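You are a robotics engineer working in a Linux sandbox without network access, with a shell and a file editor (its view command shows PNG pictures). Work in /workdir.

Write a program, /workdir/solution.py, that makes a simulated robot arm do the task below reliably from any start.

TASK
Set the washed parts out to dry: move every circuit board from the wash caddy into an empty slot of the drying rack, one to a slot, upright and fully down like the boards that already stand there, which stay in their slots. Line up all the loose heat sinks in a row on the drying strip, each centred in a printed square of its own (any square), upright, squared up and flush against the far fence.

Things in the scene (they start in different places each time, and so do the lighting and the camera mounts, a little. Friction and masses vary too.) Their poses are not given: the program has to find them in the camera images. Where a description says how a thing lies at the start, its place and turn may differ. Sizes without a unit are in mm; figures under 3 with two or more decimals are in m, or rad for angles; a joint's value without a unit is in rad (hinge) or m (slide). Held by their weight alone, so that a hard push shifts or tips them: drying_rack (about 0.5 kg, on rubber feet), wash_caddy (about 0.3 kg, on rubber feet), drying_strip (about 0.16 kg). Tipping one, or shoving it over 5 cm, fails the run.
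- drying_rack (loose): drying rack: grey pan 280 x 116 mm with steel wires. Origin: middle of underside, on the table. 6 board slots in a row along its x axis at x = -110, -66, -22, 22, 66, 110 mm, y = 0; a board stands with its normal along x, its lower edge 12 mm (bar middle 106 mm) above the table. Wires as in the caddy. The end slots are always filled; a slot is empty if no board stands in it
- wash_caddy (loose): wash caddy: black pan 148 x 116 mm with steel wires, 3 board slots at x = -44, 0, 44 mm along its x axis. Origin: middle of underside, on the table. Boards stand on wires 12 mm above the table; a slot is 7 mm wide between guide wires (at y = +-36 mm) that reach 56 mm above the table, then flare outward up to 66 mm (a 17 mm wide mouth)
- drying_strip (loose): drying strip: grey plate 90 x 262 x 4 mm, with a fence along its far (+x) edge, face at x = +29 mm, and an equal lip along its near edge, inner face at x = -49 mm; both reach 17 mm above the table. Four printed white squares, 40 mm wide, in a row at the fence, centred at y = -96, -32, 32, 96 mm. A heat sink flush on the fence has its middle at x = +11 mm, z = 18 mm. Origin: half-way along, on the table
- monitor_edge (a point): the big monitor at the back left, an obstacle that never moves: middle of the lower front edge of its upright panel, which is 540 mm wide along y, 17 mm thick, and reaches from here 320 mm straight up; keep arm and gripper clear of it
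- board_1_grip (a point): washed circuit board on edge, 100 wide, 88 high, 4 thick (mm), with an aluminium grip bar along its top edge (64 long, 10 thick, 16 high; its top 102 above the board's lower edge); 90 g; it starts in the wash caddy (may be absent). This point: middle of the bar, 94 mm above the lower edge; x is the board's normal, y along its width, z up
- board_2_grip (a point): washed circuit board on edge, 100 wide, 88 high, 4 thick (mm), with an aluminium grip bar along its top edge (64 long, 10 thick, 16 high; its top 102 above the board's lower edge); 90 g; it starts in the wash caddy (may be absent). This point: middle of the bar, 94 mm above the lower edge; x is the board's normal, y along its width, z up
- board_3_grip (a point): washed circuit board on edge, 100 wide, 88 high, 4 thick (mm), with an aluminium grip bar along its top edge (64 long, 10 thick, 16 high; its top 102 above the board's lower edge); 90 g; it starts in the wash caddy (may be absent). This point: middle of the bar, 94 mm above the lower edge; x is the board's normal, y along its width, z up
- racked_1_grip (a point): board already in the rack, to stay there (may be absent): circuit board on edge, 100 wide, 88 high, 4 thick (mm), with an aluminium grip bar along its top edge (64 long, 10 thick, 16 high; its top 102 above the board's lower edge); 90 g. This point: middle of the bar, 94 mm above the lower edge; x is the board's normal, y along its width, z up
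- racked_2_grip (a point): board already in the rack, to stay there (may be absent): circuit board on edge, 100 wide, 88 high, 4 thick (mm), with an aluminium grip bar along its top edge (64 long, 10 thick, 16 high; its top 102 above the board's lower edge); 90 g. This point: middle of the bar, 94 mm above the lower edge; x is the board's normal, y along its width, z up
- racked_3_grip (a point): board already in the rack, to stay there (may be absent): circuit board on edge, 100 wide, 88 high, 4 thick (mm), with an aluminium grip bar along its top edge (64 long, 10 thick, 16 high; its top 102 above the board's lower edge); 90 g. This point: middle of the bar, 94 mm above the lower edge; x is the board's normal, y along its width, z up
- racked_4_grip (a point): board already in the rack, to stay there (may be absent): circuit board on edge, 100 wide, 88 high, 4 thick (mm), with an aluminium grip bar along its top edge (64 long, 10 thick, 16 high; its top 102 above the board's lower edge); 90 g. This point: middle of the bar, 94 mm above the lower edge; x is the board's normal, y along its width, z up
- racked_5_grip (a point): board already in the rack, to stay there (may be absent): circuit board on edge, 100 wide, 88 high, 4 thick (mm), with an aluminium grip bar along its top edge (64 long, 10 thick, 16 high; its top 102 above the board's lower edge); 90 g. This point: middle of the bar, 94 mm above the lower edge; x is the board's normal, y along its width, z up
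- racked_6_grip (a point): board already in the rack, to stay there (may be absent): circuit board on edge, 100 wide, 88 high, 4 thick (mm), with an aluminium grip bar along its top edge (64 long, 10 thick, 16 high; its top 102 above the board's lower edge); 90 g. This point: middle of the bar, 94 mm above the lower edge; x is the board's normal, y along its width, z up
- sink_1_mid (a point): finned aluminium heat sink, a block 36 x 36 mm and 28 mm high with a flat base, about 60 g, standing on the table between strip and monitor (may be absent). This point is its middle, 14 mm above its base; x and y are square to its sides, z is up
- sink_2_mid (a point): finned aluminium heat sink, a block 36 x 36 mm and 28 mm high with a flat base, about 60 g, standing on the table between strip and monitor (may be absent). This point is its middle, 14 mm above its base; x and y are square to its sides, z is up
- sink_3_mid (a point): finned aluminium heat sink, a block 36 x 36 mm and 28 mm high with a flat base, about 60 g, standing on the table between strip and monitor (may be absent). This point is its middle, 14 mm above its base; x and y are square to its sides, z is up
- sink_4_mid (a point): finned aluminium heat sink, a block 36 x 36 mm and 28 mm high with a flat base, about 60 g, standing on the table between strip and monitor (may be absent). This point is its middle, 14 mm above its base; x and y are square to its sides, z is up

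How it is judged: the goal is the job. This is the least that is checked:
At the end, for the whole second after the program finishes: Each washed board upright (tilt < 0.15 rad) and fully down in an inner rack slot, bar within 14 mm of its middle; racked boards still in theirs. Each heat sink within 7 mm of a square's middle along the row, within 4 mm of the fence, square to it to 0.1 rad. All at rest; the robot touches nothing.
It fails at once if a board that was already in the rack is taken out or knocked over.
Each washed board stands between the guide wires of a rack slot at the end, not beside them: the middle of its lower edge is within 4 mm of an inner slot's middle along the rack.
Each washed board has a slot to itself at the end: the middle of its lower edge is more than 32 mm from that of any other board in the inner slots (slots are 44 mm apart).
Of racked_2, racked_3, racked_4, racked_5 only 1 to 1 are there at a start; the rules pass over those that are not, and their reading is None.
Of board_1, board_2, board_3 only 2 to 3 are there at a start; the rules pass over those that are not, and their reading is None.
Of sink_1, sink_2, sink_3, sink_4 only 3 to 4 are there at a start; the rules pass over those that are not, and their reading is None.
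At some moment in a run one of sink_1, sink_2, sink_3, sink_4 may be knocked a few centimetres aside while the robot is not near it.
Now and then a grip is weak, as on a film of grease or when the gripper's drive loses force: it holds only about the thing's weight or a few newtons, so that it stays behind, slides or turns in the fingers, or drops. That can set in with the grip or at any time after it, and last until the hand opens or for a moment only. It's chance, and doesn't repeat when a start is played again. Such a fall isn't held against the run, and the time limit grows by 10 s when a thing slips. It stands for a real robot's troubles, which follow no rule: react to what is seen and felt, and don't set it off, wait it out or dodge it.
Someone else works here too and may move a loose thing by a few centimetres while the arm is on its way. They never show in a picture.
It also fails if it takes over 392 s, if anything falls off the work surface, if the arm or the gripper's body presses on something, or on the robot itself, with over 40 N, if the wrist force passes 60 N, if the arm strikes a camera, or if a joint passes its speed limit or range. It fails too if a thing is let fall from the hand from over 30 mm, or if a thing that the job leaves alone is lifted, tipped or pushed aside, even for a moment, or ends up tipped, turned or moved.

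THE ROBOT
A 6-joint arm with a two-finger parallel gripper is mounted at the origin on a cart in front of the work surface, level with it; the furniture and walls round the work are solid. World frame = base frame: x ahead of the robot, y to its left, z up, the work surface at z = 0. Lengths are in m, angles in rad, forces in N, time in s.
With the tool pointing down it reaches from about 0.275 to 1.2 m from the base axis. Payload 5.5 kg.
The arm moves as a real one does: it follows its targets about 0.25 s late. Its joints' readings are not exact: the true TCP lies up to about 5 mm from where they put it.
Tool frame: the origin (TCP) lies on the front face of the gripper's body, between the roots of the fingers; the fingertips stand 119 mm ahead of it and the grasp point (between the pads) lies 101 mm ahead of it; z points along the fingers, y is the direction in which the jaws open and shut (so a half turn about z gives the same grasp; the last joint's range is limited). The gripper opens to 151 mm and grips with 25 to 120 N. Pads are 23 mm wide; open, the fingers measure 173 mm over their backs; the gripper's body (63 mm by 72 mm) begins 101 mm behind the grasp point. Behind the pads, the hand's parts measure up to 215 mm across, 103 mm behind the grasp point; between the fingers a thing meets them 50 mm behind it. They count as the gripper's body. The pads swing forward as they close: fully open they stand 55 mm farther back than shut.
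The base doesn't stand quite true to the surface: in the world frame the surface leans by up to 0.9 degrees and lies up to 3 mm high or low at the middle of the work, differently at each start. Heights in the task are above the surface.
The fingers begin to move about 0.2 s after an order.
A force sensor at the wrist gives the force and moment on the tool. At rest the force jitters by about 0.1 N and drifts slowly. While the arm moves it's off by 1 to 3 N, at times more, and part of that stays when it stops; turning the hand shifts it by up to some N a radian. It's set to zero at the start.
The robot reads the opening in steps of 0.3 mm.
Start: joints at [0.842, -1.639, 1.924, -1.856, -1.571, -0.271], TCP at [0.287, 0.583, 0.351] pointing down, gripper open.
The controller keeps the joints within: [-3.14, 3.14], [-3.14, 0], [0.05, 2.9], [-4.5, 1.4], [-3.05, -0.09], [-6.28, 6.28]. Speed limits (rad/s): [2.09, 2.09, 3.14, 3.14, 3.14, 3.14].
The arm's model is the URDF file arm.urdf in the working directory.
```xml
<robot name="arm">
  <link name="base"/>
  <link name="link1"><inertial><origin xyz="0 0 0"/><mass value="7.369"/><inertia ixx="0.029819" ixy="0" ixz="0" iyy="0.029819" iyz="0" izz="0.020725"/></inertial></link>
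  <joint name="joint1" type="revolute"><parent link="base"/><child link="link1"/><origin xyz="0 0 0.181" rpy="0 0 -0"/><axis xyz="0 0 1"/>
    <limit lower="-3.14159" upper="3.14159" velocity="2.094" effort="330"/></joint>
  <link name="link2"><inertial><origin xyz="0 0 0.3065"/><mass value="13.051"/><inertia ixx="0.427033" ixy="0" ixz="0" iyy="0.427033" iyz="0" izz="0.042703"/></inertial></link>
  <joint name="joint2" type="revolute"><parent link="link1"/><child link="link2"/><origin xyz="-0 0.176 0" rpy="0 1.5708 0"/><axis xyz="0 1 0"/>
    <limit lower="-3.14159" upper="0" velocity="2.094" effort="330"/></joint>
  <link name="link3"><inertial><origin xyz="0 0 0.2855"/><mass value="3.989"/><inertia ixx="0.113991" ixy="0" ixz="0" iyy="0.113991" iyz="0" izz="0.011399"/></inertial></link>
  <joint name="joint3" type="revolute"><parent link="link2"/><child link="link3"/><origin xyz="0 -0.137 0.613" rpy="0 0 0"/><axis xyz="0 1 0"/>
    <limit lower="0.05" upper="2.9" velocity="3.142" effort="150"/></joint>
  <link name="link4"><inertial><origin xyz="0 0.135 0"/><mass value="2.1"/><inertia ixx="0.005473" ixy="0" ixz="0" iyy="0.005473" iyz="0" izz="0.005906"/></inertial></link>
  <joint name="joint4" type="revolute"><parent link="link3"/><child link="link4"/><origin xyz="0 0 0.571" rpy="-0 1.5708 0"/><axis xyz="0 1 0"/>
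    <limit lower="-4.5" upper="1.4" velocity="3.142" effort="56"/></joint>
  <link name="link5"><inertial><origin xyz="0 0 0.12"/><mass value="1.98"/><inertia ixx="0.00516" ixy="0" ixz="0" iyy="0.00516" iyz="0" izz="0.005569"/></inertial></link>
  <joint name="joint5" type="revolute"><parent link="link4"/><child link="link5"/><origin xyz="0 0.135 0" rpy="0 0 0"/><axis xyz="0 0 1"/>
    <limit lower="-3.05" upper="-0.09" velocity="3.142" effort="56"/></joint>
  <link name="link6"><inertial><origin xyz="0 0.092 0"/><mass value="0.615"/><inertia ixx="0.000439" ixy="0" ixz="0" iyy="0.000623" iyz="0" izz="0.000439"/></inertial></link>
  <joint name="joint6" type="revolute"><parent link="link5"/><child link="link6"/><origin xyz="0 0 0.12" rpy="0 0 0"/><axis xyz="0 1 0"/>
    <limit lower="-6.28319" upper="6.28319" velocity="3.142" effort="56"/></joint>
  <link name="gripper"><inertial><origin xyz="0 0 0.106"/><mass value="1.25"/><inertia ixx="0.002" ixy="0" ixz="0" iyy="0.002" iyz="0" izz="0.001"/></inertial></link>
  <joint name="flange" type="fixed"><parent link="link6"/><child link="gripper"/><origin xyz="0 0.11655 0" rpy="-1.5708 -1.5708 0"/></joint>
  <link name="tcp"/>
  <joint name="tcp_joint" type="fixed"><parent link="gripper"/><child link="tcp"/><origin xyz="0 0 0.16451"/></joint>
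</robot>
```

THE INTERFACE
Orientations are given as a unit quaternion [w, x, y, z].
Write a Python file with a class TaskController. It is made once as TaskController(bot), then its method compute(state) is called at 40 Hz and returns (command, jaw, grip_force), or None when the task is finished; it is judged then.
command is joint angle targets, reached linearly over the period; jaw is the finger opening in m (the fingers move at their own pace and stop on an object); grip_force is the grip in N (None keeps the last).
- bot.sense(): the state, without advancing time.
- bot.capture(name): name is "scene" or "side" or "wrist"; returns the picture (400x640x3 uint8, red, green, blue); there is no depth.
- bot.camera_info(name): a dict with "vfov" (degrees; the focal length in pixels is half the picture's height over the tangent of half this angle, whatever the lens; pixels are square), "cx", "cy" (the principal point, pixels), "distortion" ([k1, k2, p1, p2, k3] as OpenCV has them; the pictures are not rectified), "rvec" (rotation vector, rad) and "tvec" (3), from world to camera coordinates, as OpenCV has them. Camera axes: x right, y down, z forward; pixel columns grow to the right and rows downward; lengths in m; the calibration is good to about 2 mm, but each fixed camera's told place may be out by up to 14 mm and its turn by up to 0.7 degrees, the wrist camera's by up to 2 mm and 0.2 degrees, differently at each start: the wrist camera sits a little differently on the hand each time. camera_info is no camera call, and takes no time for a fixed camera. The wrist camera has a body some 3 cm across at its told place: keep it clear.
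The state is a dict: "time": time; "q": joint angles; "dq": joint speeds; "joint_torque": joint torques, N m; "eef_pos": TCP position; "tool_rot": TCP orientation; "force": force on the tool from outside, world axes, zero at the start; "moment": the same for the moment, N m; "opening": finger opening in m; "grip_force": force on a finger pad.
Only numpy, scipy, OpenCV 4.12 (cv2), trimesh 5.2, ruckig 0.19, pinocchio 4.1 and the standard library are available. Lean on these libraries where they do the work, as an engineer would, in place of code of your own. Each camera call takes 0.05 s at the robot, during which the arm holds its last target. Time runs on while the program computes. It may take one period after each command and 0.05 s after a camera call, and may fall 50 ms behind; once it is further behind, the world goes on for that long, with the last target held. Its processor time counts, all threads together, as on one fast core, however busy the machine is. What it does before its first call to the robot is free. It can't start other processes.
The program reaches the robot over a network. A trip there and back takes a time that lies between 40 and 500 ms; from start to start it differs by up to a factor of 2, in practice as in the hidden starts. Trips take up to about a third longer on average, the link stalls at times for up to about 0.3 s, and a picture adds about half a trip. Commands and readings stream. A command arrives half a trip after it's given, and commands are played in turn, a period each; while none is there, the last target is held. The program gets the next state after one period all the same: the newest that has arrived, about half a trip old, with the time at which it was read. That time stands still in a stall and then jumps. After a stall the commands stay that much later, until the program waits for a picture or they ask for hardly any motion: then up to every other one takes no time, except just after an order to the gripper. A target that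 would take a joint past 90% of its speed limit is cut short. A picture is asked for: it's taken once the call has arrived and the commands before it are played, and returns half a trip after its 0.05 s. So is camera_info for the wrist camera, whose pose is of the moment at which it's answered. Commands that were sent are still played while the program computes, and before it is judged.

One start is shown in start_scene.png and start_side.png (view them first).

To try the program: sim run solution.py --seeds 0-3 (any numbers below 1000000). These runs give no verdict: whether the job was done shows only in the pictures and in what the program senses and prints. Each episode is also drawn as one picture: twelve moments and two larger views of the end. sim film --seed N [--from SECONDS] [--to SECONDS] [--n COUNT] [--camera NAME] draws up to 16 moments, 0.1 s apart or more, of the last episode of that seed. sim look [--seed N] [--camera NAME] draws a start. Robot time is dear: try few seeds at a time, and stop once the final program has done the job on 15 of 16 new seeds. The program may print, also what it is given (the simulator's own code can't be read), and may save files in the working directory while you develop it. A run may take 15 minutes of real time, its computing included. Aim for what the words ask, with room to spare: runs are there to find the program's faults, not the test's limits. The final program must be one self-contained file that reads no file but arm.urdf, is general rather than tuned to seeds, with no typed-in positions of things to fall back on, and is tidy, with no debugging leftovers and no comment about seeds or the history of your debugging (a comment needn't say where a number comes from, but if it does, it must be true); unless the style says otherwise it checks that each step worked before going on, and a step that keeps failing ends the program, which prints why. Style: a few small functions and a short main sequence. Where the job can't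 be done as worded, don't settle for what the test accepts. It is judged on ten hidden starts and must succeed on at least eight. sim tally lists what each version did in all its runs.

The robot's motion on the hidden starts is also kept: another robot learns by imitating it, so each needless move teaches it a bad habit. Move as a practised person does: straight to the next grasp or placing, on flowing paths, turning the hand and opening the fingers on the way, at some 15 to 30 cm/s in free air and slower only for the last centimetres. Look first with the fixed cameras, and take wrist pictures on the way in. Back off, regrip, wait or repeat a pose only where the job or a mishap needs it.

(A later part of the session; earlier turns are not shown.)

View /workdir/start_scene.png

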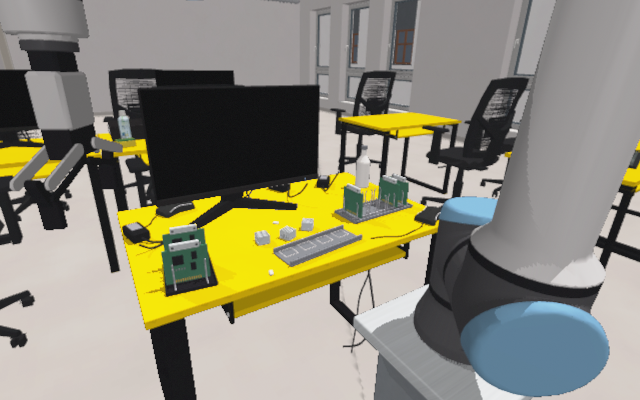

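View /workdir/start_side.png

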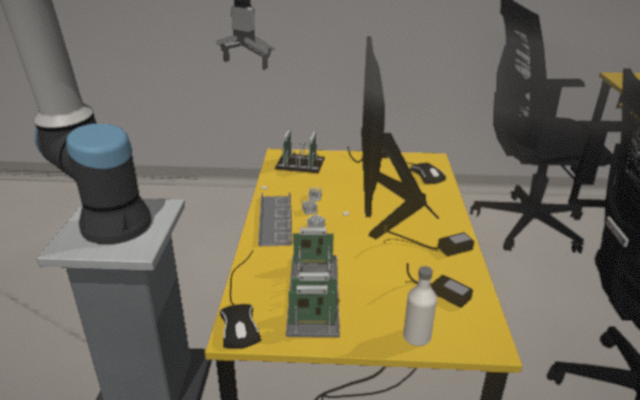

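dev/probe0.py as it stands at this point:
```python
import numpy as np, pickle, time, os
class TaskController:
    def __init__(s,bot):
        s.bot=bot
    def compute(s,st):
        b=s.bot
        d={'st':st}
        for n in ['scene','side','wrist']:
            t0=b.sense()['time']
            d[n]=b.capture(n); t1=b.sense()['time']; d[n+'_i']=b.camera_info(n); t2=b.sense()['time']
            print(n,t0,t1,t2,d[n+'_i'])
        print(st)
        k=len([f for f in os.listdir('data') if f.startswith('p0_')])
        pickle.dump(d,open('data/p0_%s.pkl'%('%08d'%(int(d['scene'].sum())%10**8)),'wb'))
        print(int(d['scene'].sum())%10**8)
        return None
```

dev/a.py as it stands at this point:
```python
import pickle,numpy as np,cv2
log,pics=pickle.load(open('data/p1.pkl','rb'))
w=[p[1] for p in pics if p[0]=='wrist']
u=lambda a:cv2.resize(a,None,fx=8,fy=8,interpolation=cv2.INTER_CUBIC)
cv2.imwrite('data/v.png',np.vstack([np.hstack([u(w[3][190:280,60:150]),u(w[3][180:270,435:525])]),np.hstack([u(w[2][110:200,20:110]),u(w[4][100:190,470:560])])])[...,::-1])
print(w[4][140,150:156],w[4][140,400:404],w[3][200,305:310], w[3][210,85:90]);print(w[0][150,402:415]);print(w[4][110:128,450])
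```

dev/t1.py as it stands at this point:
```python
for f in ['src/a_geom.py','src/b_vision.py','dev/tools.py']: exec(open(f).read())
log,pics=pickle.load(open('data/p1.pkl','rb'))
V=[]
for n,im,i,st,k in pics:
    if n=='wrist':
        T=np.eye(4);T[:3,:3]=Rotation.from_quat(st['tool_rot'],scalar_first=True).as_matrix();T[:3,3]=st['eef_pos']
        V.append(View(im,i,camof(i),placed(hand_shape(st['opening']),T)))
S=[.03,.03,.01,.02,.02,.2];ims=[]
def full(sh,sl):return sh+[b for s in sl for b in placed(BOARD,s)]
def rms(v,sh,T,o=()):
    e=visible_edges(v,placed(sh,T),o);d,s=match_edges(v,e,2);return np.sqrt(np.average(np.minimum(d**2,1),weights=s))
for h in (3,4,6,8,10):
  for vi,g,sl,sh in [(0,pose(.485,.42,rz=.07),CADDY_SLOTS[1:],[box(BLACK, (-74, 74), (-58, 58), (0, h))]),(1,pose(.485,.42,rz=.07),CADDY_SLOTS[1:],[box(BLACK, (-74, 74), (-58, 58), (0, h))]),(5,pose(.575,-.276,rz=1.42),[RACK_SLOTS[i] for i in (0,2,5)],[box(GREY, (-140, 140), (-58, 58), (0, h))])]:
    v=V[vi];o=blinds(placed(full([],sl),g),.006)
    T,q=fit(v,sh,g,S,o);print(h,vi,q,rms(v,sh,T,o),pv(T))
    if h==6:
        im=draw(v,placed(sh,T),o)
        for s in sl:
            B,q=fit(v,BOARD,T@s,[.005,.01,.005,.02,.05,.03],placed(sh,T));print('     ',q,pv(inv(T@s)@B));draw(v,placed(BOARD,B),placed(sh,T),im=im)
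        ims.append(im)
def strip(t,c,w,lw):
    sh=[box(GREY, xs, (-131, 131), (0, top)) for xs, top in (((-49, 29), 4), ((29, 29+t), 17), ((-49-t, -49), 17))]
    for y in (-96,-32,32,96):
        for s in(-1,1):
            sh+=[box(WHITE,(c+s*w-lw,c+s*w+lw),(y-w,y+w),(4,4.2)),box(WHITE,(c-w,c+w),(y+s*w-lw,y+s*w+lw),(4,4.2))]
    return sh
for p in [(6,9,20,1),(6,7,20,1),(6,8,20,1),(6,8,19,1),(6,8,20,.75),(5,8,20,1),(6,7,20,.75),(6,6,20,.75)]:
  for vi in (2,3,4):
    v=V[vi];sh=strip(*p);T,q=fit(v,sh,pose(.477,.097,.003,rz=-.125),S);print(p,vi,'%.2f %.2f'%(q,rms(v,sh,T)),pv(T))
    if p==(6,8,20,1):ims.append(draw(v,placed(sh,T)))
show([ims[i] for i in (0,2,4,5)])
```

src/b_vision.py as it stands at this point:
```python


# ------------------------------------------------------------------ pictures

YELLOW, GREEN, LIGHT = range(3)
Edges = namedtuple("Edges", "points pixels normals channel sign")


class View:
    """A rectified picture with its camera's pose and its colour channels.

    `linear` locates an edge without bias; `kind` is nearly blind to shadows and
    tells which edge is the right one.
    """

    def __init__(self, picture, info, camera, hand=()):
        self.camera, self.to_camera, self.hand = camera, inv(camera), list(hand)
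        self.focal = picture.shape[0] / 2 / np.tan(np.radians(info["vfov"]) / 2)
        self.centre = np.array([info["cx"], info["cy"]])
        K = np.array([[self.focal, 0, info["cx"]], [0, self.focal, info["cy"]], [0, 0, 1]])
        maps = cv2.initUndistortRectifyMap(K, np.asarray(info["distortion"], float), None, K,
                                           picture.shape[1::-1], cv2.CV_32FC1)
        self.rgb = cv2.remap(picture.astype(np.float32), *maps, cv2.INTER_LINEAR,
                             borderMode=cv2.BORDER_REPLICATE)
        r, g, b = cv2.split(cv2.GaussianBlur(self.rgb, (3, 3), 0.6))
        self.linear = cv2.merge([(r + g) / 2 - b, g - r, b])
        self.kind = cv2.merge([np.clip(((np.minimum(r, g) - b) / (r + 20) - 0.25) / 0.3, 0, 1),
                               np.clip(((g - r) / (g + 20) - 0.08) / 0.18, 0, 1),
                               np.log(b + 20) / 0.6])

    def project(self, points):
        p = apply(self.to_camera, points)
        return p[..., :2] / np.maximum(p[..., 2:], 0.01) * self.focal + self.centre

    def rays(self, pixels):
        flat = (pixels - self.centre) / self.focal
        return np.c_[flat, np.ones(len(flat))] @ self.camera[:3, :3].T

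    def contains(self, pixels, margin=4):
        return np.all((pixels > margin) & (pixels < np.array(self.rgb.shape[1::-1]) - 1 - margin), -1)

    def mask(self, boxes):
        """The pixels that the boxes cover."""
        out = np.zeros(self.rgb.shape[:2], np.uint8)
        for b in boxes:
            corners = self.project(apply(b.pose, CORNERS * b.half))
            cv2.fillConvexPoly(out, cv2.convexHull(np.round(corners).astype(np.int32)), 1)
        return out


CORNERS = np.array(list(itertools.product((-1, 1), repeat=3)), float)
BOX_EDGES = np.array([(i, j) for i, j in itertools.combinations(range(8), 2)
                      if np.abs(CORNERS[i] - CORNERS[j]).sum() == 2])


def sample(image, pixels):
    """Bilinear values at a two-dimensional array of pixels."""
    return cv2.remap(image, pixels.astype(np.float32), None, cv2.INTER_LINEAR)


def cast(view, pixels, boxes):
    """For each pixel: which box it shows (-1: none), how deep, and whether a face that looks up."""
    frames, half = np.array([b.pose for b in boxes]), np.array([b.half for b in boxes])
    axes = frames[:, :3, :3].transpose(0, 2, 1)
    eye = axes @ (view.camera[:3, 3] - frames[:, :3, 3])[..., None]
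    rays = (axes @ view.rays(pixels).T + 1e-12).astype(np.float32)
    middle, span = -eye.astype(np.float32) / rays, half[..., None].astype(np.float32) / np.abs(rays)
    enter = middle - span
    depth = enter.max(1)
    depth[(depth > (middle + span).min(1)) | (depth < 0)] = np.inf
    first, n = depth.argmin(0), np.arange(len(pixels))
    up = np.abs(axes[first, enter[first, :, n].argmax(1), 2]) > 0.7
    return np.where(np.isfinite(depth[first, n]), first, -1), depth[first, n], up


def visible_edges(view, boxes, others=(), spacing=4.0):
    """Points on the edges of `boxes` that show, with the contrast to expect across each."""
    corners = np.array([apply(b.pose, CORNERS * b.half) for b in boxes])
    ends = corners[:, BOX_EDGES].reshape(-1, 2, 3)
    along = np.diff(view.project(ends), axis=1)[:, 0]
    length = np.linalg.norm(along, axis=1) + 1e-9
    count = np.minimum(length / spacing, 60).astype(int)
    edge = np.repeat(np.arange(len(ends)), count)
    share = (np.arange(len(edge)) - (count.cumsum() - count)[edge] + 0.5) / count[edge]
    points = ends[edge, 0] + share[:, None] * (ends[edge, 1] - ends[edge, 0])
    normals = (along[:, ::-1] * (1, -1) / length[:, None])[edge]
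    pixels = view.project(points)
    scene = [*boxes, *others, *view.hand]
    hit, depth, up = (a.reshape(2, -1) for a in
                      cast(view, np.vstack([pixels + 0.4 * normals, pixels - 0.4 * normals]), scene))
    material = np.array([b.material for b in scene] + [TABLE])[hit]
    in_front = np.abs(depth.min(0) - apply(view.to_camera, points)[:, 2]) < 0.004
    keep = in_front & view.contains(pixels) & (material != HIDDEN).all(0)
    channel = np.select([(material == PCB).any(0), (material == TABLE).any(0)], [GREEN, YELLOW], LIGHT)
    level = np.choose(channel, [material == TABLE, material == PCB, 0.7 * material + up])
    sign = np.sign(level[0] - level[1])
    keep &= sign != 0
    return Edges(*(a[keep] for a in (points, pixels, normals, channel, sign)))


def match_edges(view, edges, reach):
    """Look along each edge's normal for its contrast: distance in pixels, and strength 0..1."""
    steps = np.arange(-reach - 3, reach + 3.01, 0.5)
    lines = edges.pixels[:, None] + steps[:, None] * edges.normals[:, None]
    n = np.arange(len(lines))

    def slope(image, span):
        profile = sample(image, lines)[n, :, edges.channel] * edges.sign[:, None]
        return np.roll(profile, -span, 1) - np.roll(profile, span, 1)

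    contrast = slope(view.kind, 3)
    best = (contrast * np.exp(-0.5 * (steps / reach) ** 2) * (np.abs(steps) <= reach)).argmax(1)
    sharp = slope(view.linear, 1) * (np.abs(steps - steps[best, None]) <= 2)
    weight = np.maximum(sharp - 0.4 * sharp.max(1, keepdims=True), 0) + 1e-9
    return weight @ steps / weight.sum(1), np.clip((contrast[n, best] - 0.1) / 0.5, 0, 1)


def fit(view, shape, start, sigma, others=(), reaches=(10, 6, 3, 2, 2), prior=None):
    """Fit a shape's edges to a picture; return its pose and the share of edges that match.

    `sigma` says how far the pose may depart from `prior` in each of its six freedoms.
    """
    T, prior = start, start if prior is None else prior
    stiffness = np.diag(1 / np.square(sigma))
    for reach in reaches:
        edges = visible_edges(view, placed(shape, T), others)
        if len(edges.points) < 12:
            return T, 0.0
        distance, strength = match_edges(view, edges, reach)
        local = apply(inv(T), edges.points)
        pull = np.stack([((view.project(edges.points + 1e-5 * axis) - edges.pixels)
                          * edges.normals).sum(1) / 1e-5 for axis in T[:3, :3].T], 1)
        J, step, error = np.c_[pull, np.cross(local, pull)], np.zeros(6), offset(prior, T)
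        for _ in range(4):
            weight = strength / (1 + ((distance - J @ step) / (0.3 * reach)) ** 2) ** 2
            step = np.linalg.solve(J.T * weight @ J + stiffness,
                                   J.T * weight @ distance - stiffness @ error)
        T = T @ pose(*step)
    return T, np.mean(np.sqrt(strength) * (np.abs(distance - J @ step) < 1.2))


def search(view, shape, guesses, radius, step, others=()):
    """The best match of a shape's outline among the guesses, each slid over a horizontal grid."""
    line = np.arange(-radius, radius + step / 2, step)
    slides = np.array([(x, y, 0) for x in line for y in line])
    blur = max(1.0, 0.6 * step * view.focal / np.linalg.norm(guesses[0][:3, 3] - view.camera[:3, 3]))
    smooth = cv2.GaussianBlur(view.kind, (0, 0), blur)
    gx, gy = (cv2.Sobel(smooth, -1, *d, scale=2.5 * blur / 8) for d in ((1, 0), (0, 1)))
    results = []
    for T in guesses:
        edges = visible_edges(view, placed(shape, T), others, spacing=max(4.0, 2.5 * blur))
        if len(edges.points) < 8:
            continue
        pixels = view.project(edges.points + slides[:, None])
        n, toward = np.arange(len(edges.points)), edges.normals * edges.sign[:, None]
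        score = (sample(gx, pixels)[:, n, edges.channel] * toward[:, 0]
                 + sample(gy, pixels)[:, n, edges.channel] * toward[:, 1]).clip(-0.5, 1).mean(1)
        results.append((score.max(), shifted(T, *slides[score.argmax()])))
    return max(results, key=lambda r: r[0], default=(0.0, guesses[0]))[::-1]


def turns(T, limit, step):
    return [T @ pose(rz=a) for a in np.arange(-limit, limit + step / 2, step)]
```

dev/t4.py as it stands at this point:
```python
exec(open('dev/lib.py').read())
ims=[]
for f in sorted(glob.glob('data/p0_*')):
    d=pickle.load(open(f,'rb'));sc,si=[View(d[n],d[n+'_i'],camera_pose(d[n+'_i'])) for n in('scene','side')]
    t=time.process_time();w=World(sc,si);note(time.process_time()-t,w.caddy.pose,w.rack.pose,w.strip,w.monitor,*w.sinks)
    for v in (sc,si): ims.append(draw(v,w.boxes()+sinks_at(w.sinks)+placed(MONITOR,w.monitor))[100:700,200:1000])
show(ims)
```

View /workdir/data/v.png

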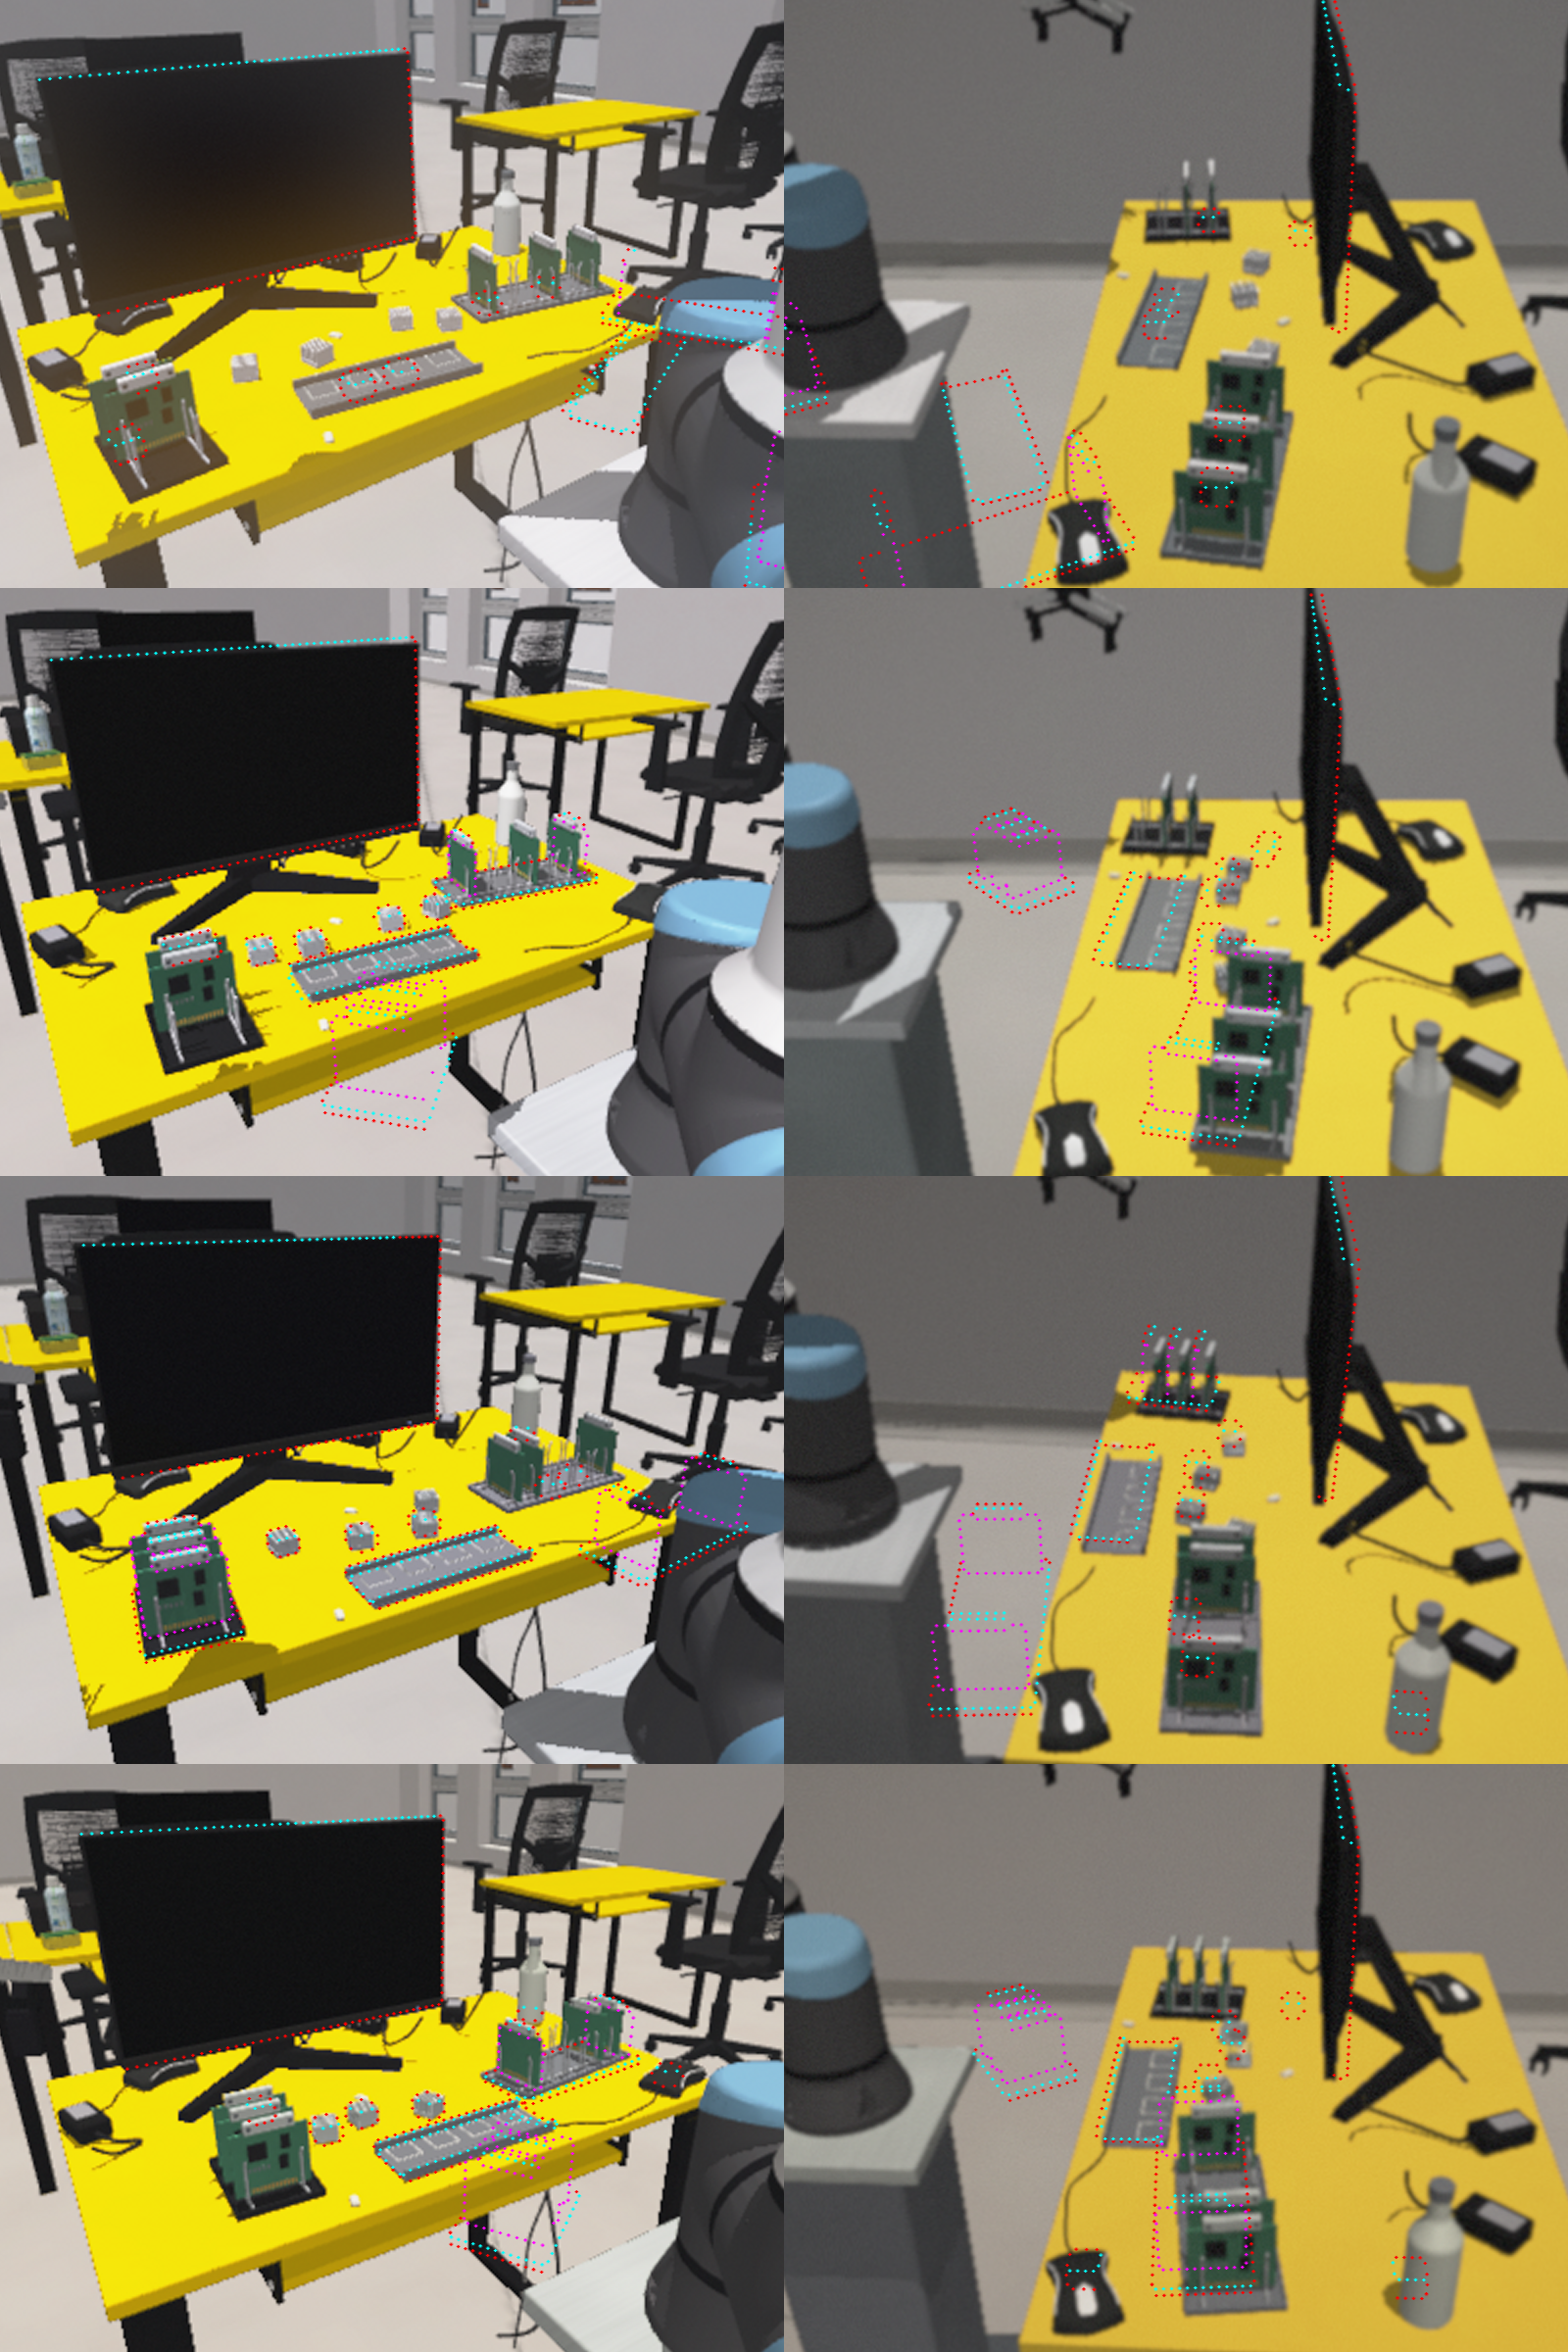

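```bash
cd /workdir; python - <<'E'
s=open('src/b_vision.py').read()
s=s.replace("np.clip(((g - r) / (g + 20) - 0.08) / 0.18, 0, 1),","np.clip((np.minimum(g - r, 3 * (g - b)) / (g + 20) - 0.06) / 0.18, 0, 1),")
open('src/b_vision.py','w').write(s)
E
sed -i '/print(n,t0/d;/print(st)/d' dev/probe0.py; sim run dev/probe0.py --seeds 4-11 | grep -v peaks | tr '\n' ' '
sed -i 's/for v in (sc,si): ims.append(\(.*\)\[100:700,200:1000\])/for v in (sc,): ims.append(\1[280:640,220:940])/; s/show(ims)/show(ims,3)/' dev/t4.py; python dev/t4.py
```

View /workdir/data/v.png

```text
seed 4: ran (2.33 s)   printed:     96680341 seed 5: ran (2.46 s)   printed:     83349033 seed 6: ran (3.04 s)   printed:     99637792 seed 7: ran (2.53 s)   printed:     89230194 seed 8: ran (2.48 s)   printed:     1434857 seed 9: ran (2.43 s)   printed:     92519824 seed 10: ran (2.8 s)   printed:     8981918 seed 11: ran (2.49 s)   printed:     14066731 8 run 
Traceback (most recent call last):
  File "/workdir/dev/t4.py", line 5, in <module>
    t=time.process_time();w=World(sc,si);note(time.process_time()-t,w.caddy.pose,w.rack.pose,w.strip,w.monitor,*w.sinks)
                            ~~~~~^^^^^^^
  File "<string>", line 365, in __init__
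  File "<string>", line 376, in find_holders
Failure: the caddy and the rack are not both in the scene picture
```

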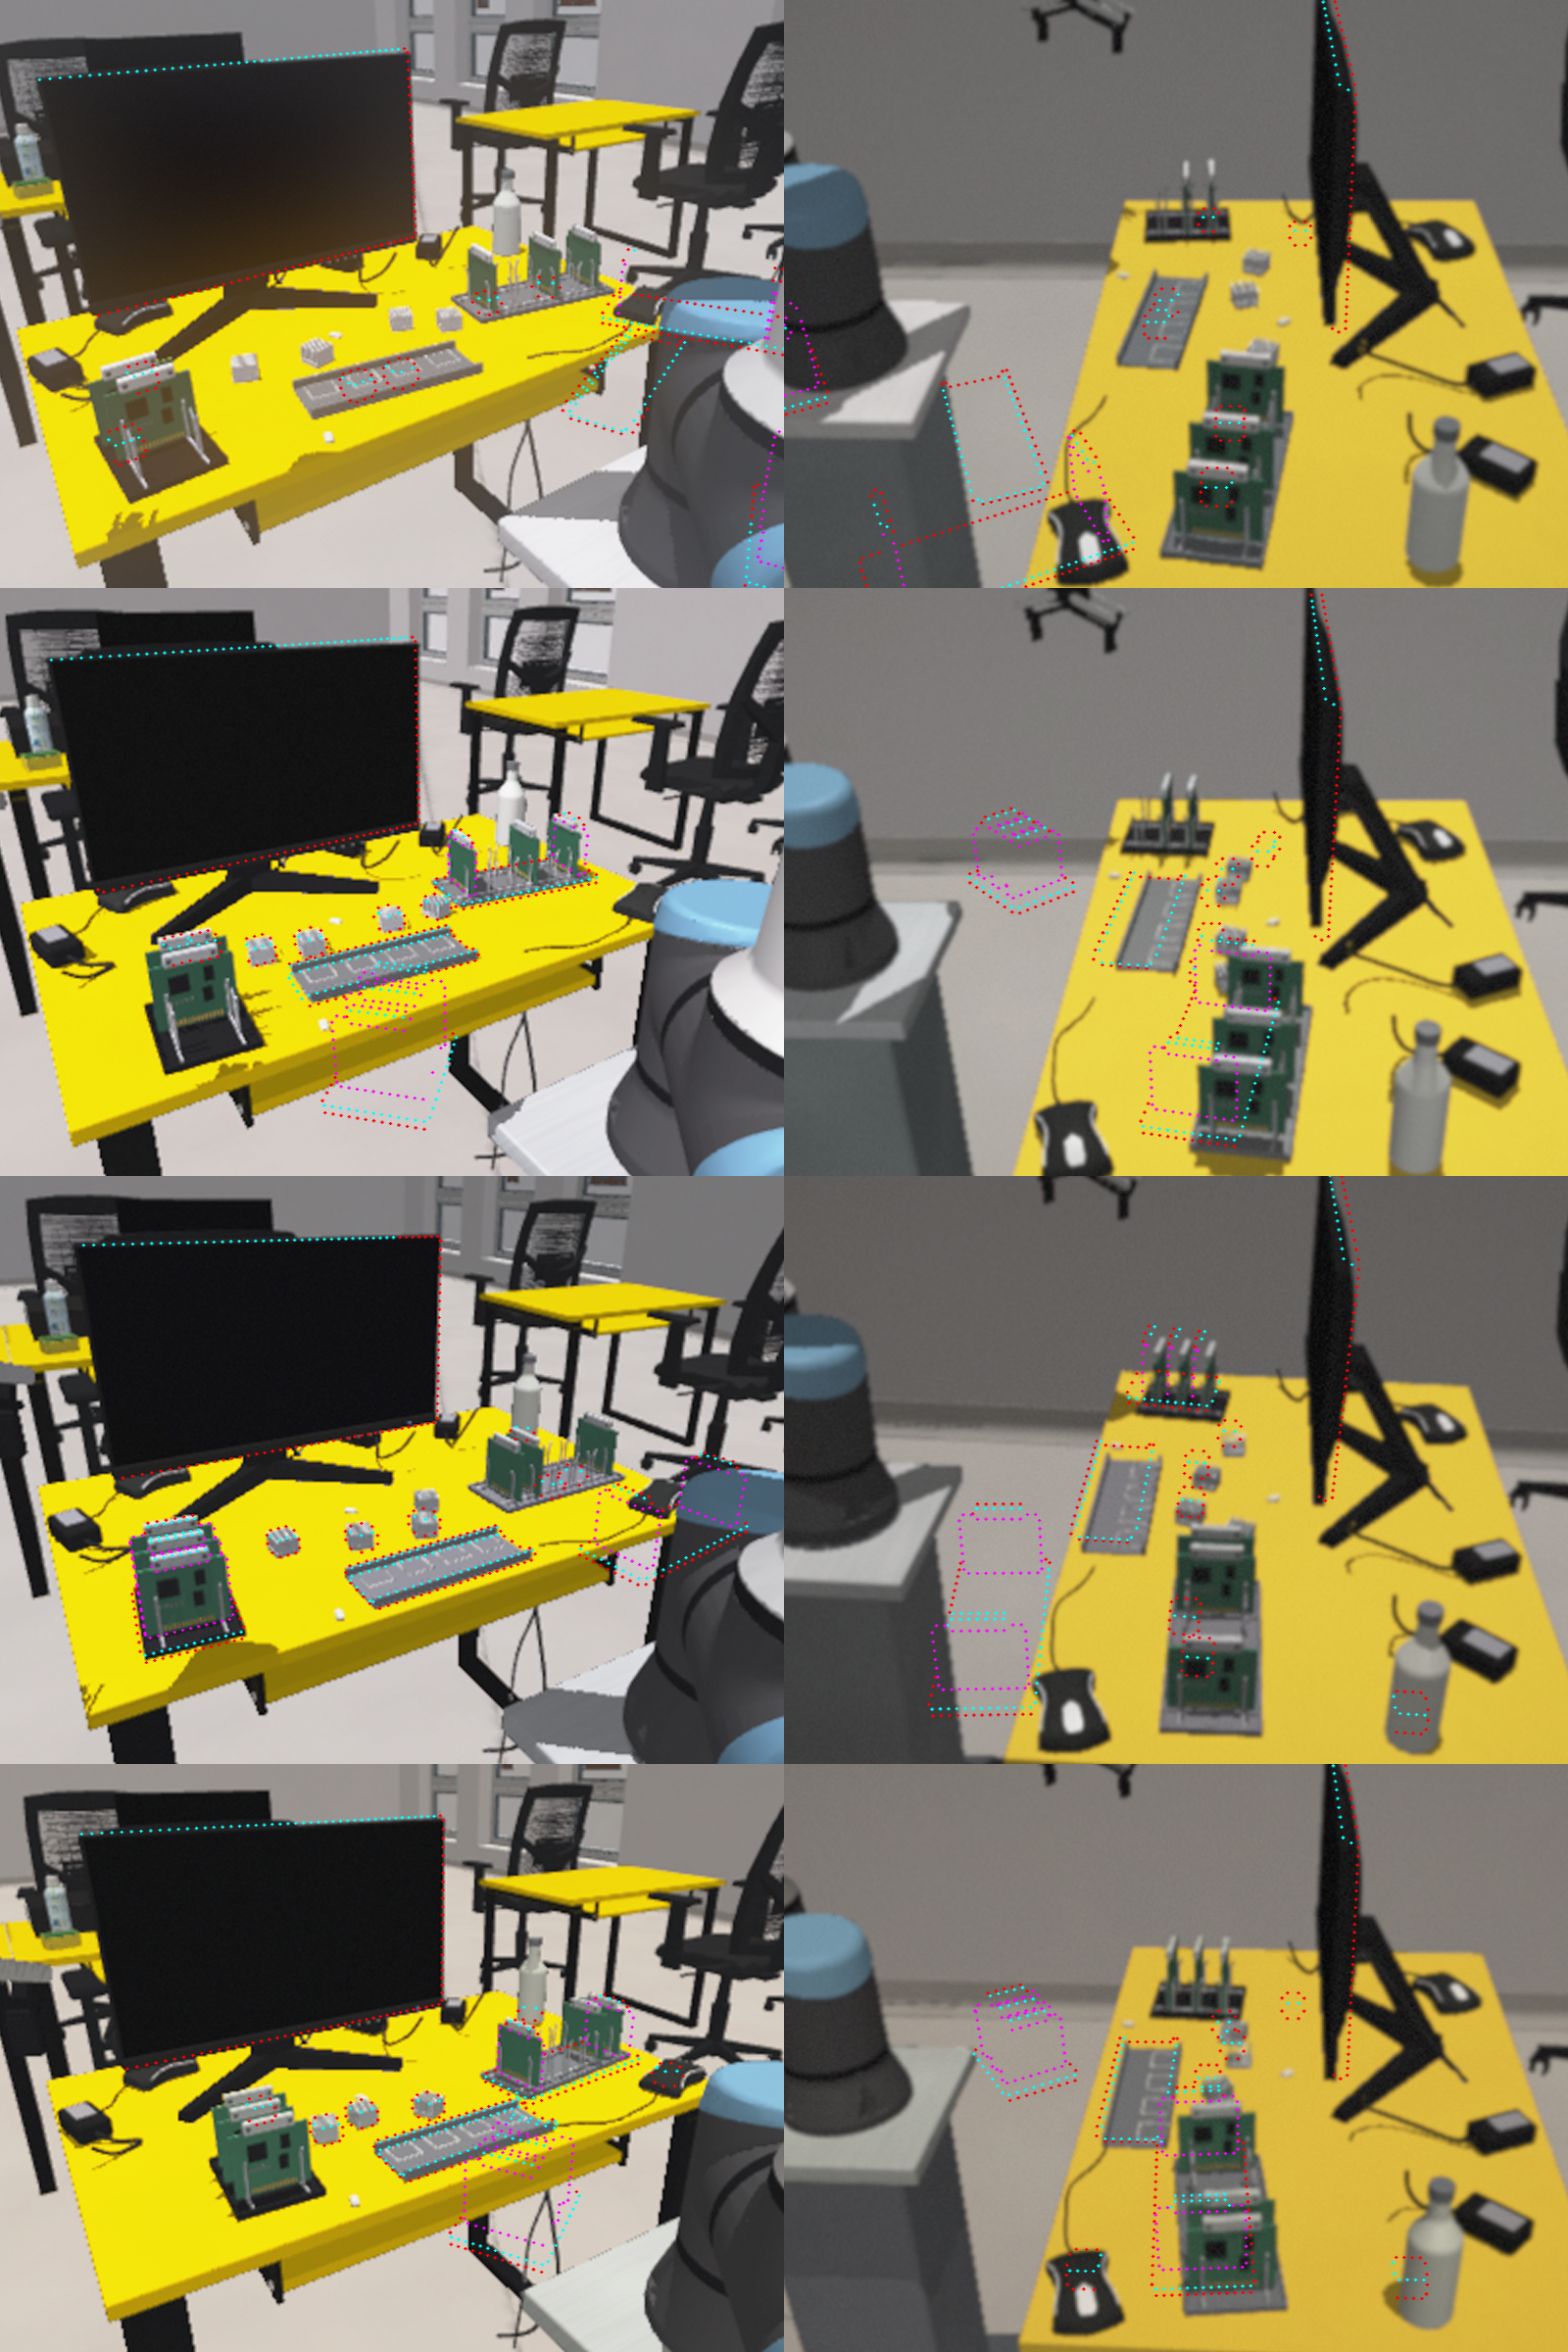

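```bash
cd /workdir; cat > dev/a.py <<'E'
exec(open('dev/lib.py').read())
ims=[]
for f in sorted(glob.glob('data/p0_*')):
    d=pickle.load(open(f,'rb'));sc,si=[View(d[n],d[n+'_i'],camera_pose(d[n+'_i'])) for n in('scene','side')]
    ims+=[sc.rgb[140:330,100:460].astype('u1'),(sc.kind[140:330,100:460]*[255,255,0]).astype('u1')]
    c=sc.rgb[220:300,150:260].reshape(-1,3);k=np.argsort(c[:,0]-c[:,1]);print(f,c[k[100:300]].mean(0))
show(ims,4)
E
python dev/a.py
```

View /workdir/data/v.png

```text
data/p0_01434857.pkl [81.43  92.755 65.51 ]
data/p0_07801222.pkl [92.61  97.125 71.735]
data/p0_08981918.pkl [108.825 115.14   81.725]
data/p0_12199923.pkl [49.28  82.445 66.415]
data/p0_14066731.pkl [57.5   97.725 81.45 ]
data/p0_83349033.pkl [42.27  72.155 57.875]
data/p0_89230194.pkl [75.47  80.47  56.215]
data/p0_92519824.pkl [42.56  72.245 61.46 ]
data/p0_94538871.pkl [50.415 81.935 67.83 ]
data/p0_96680341.pkl [83.345 98.565 68.985]
data/p0_97728151.pkl [57.265 95.34  74.185]
data/p0_99637792.pkl [54.55  87.655 72.34 ]
```

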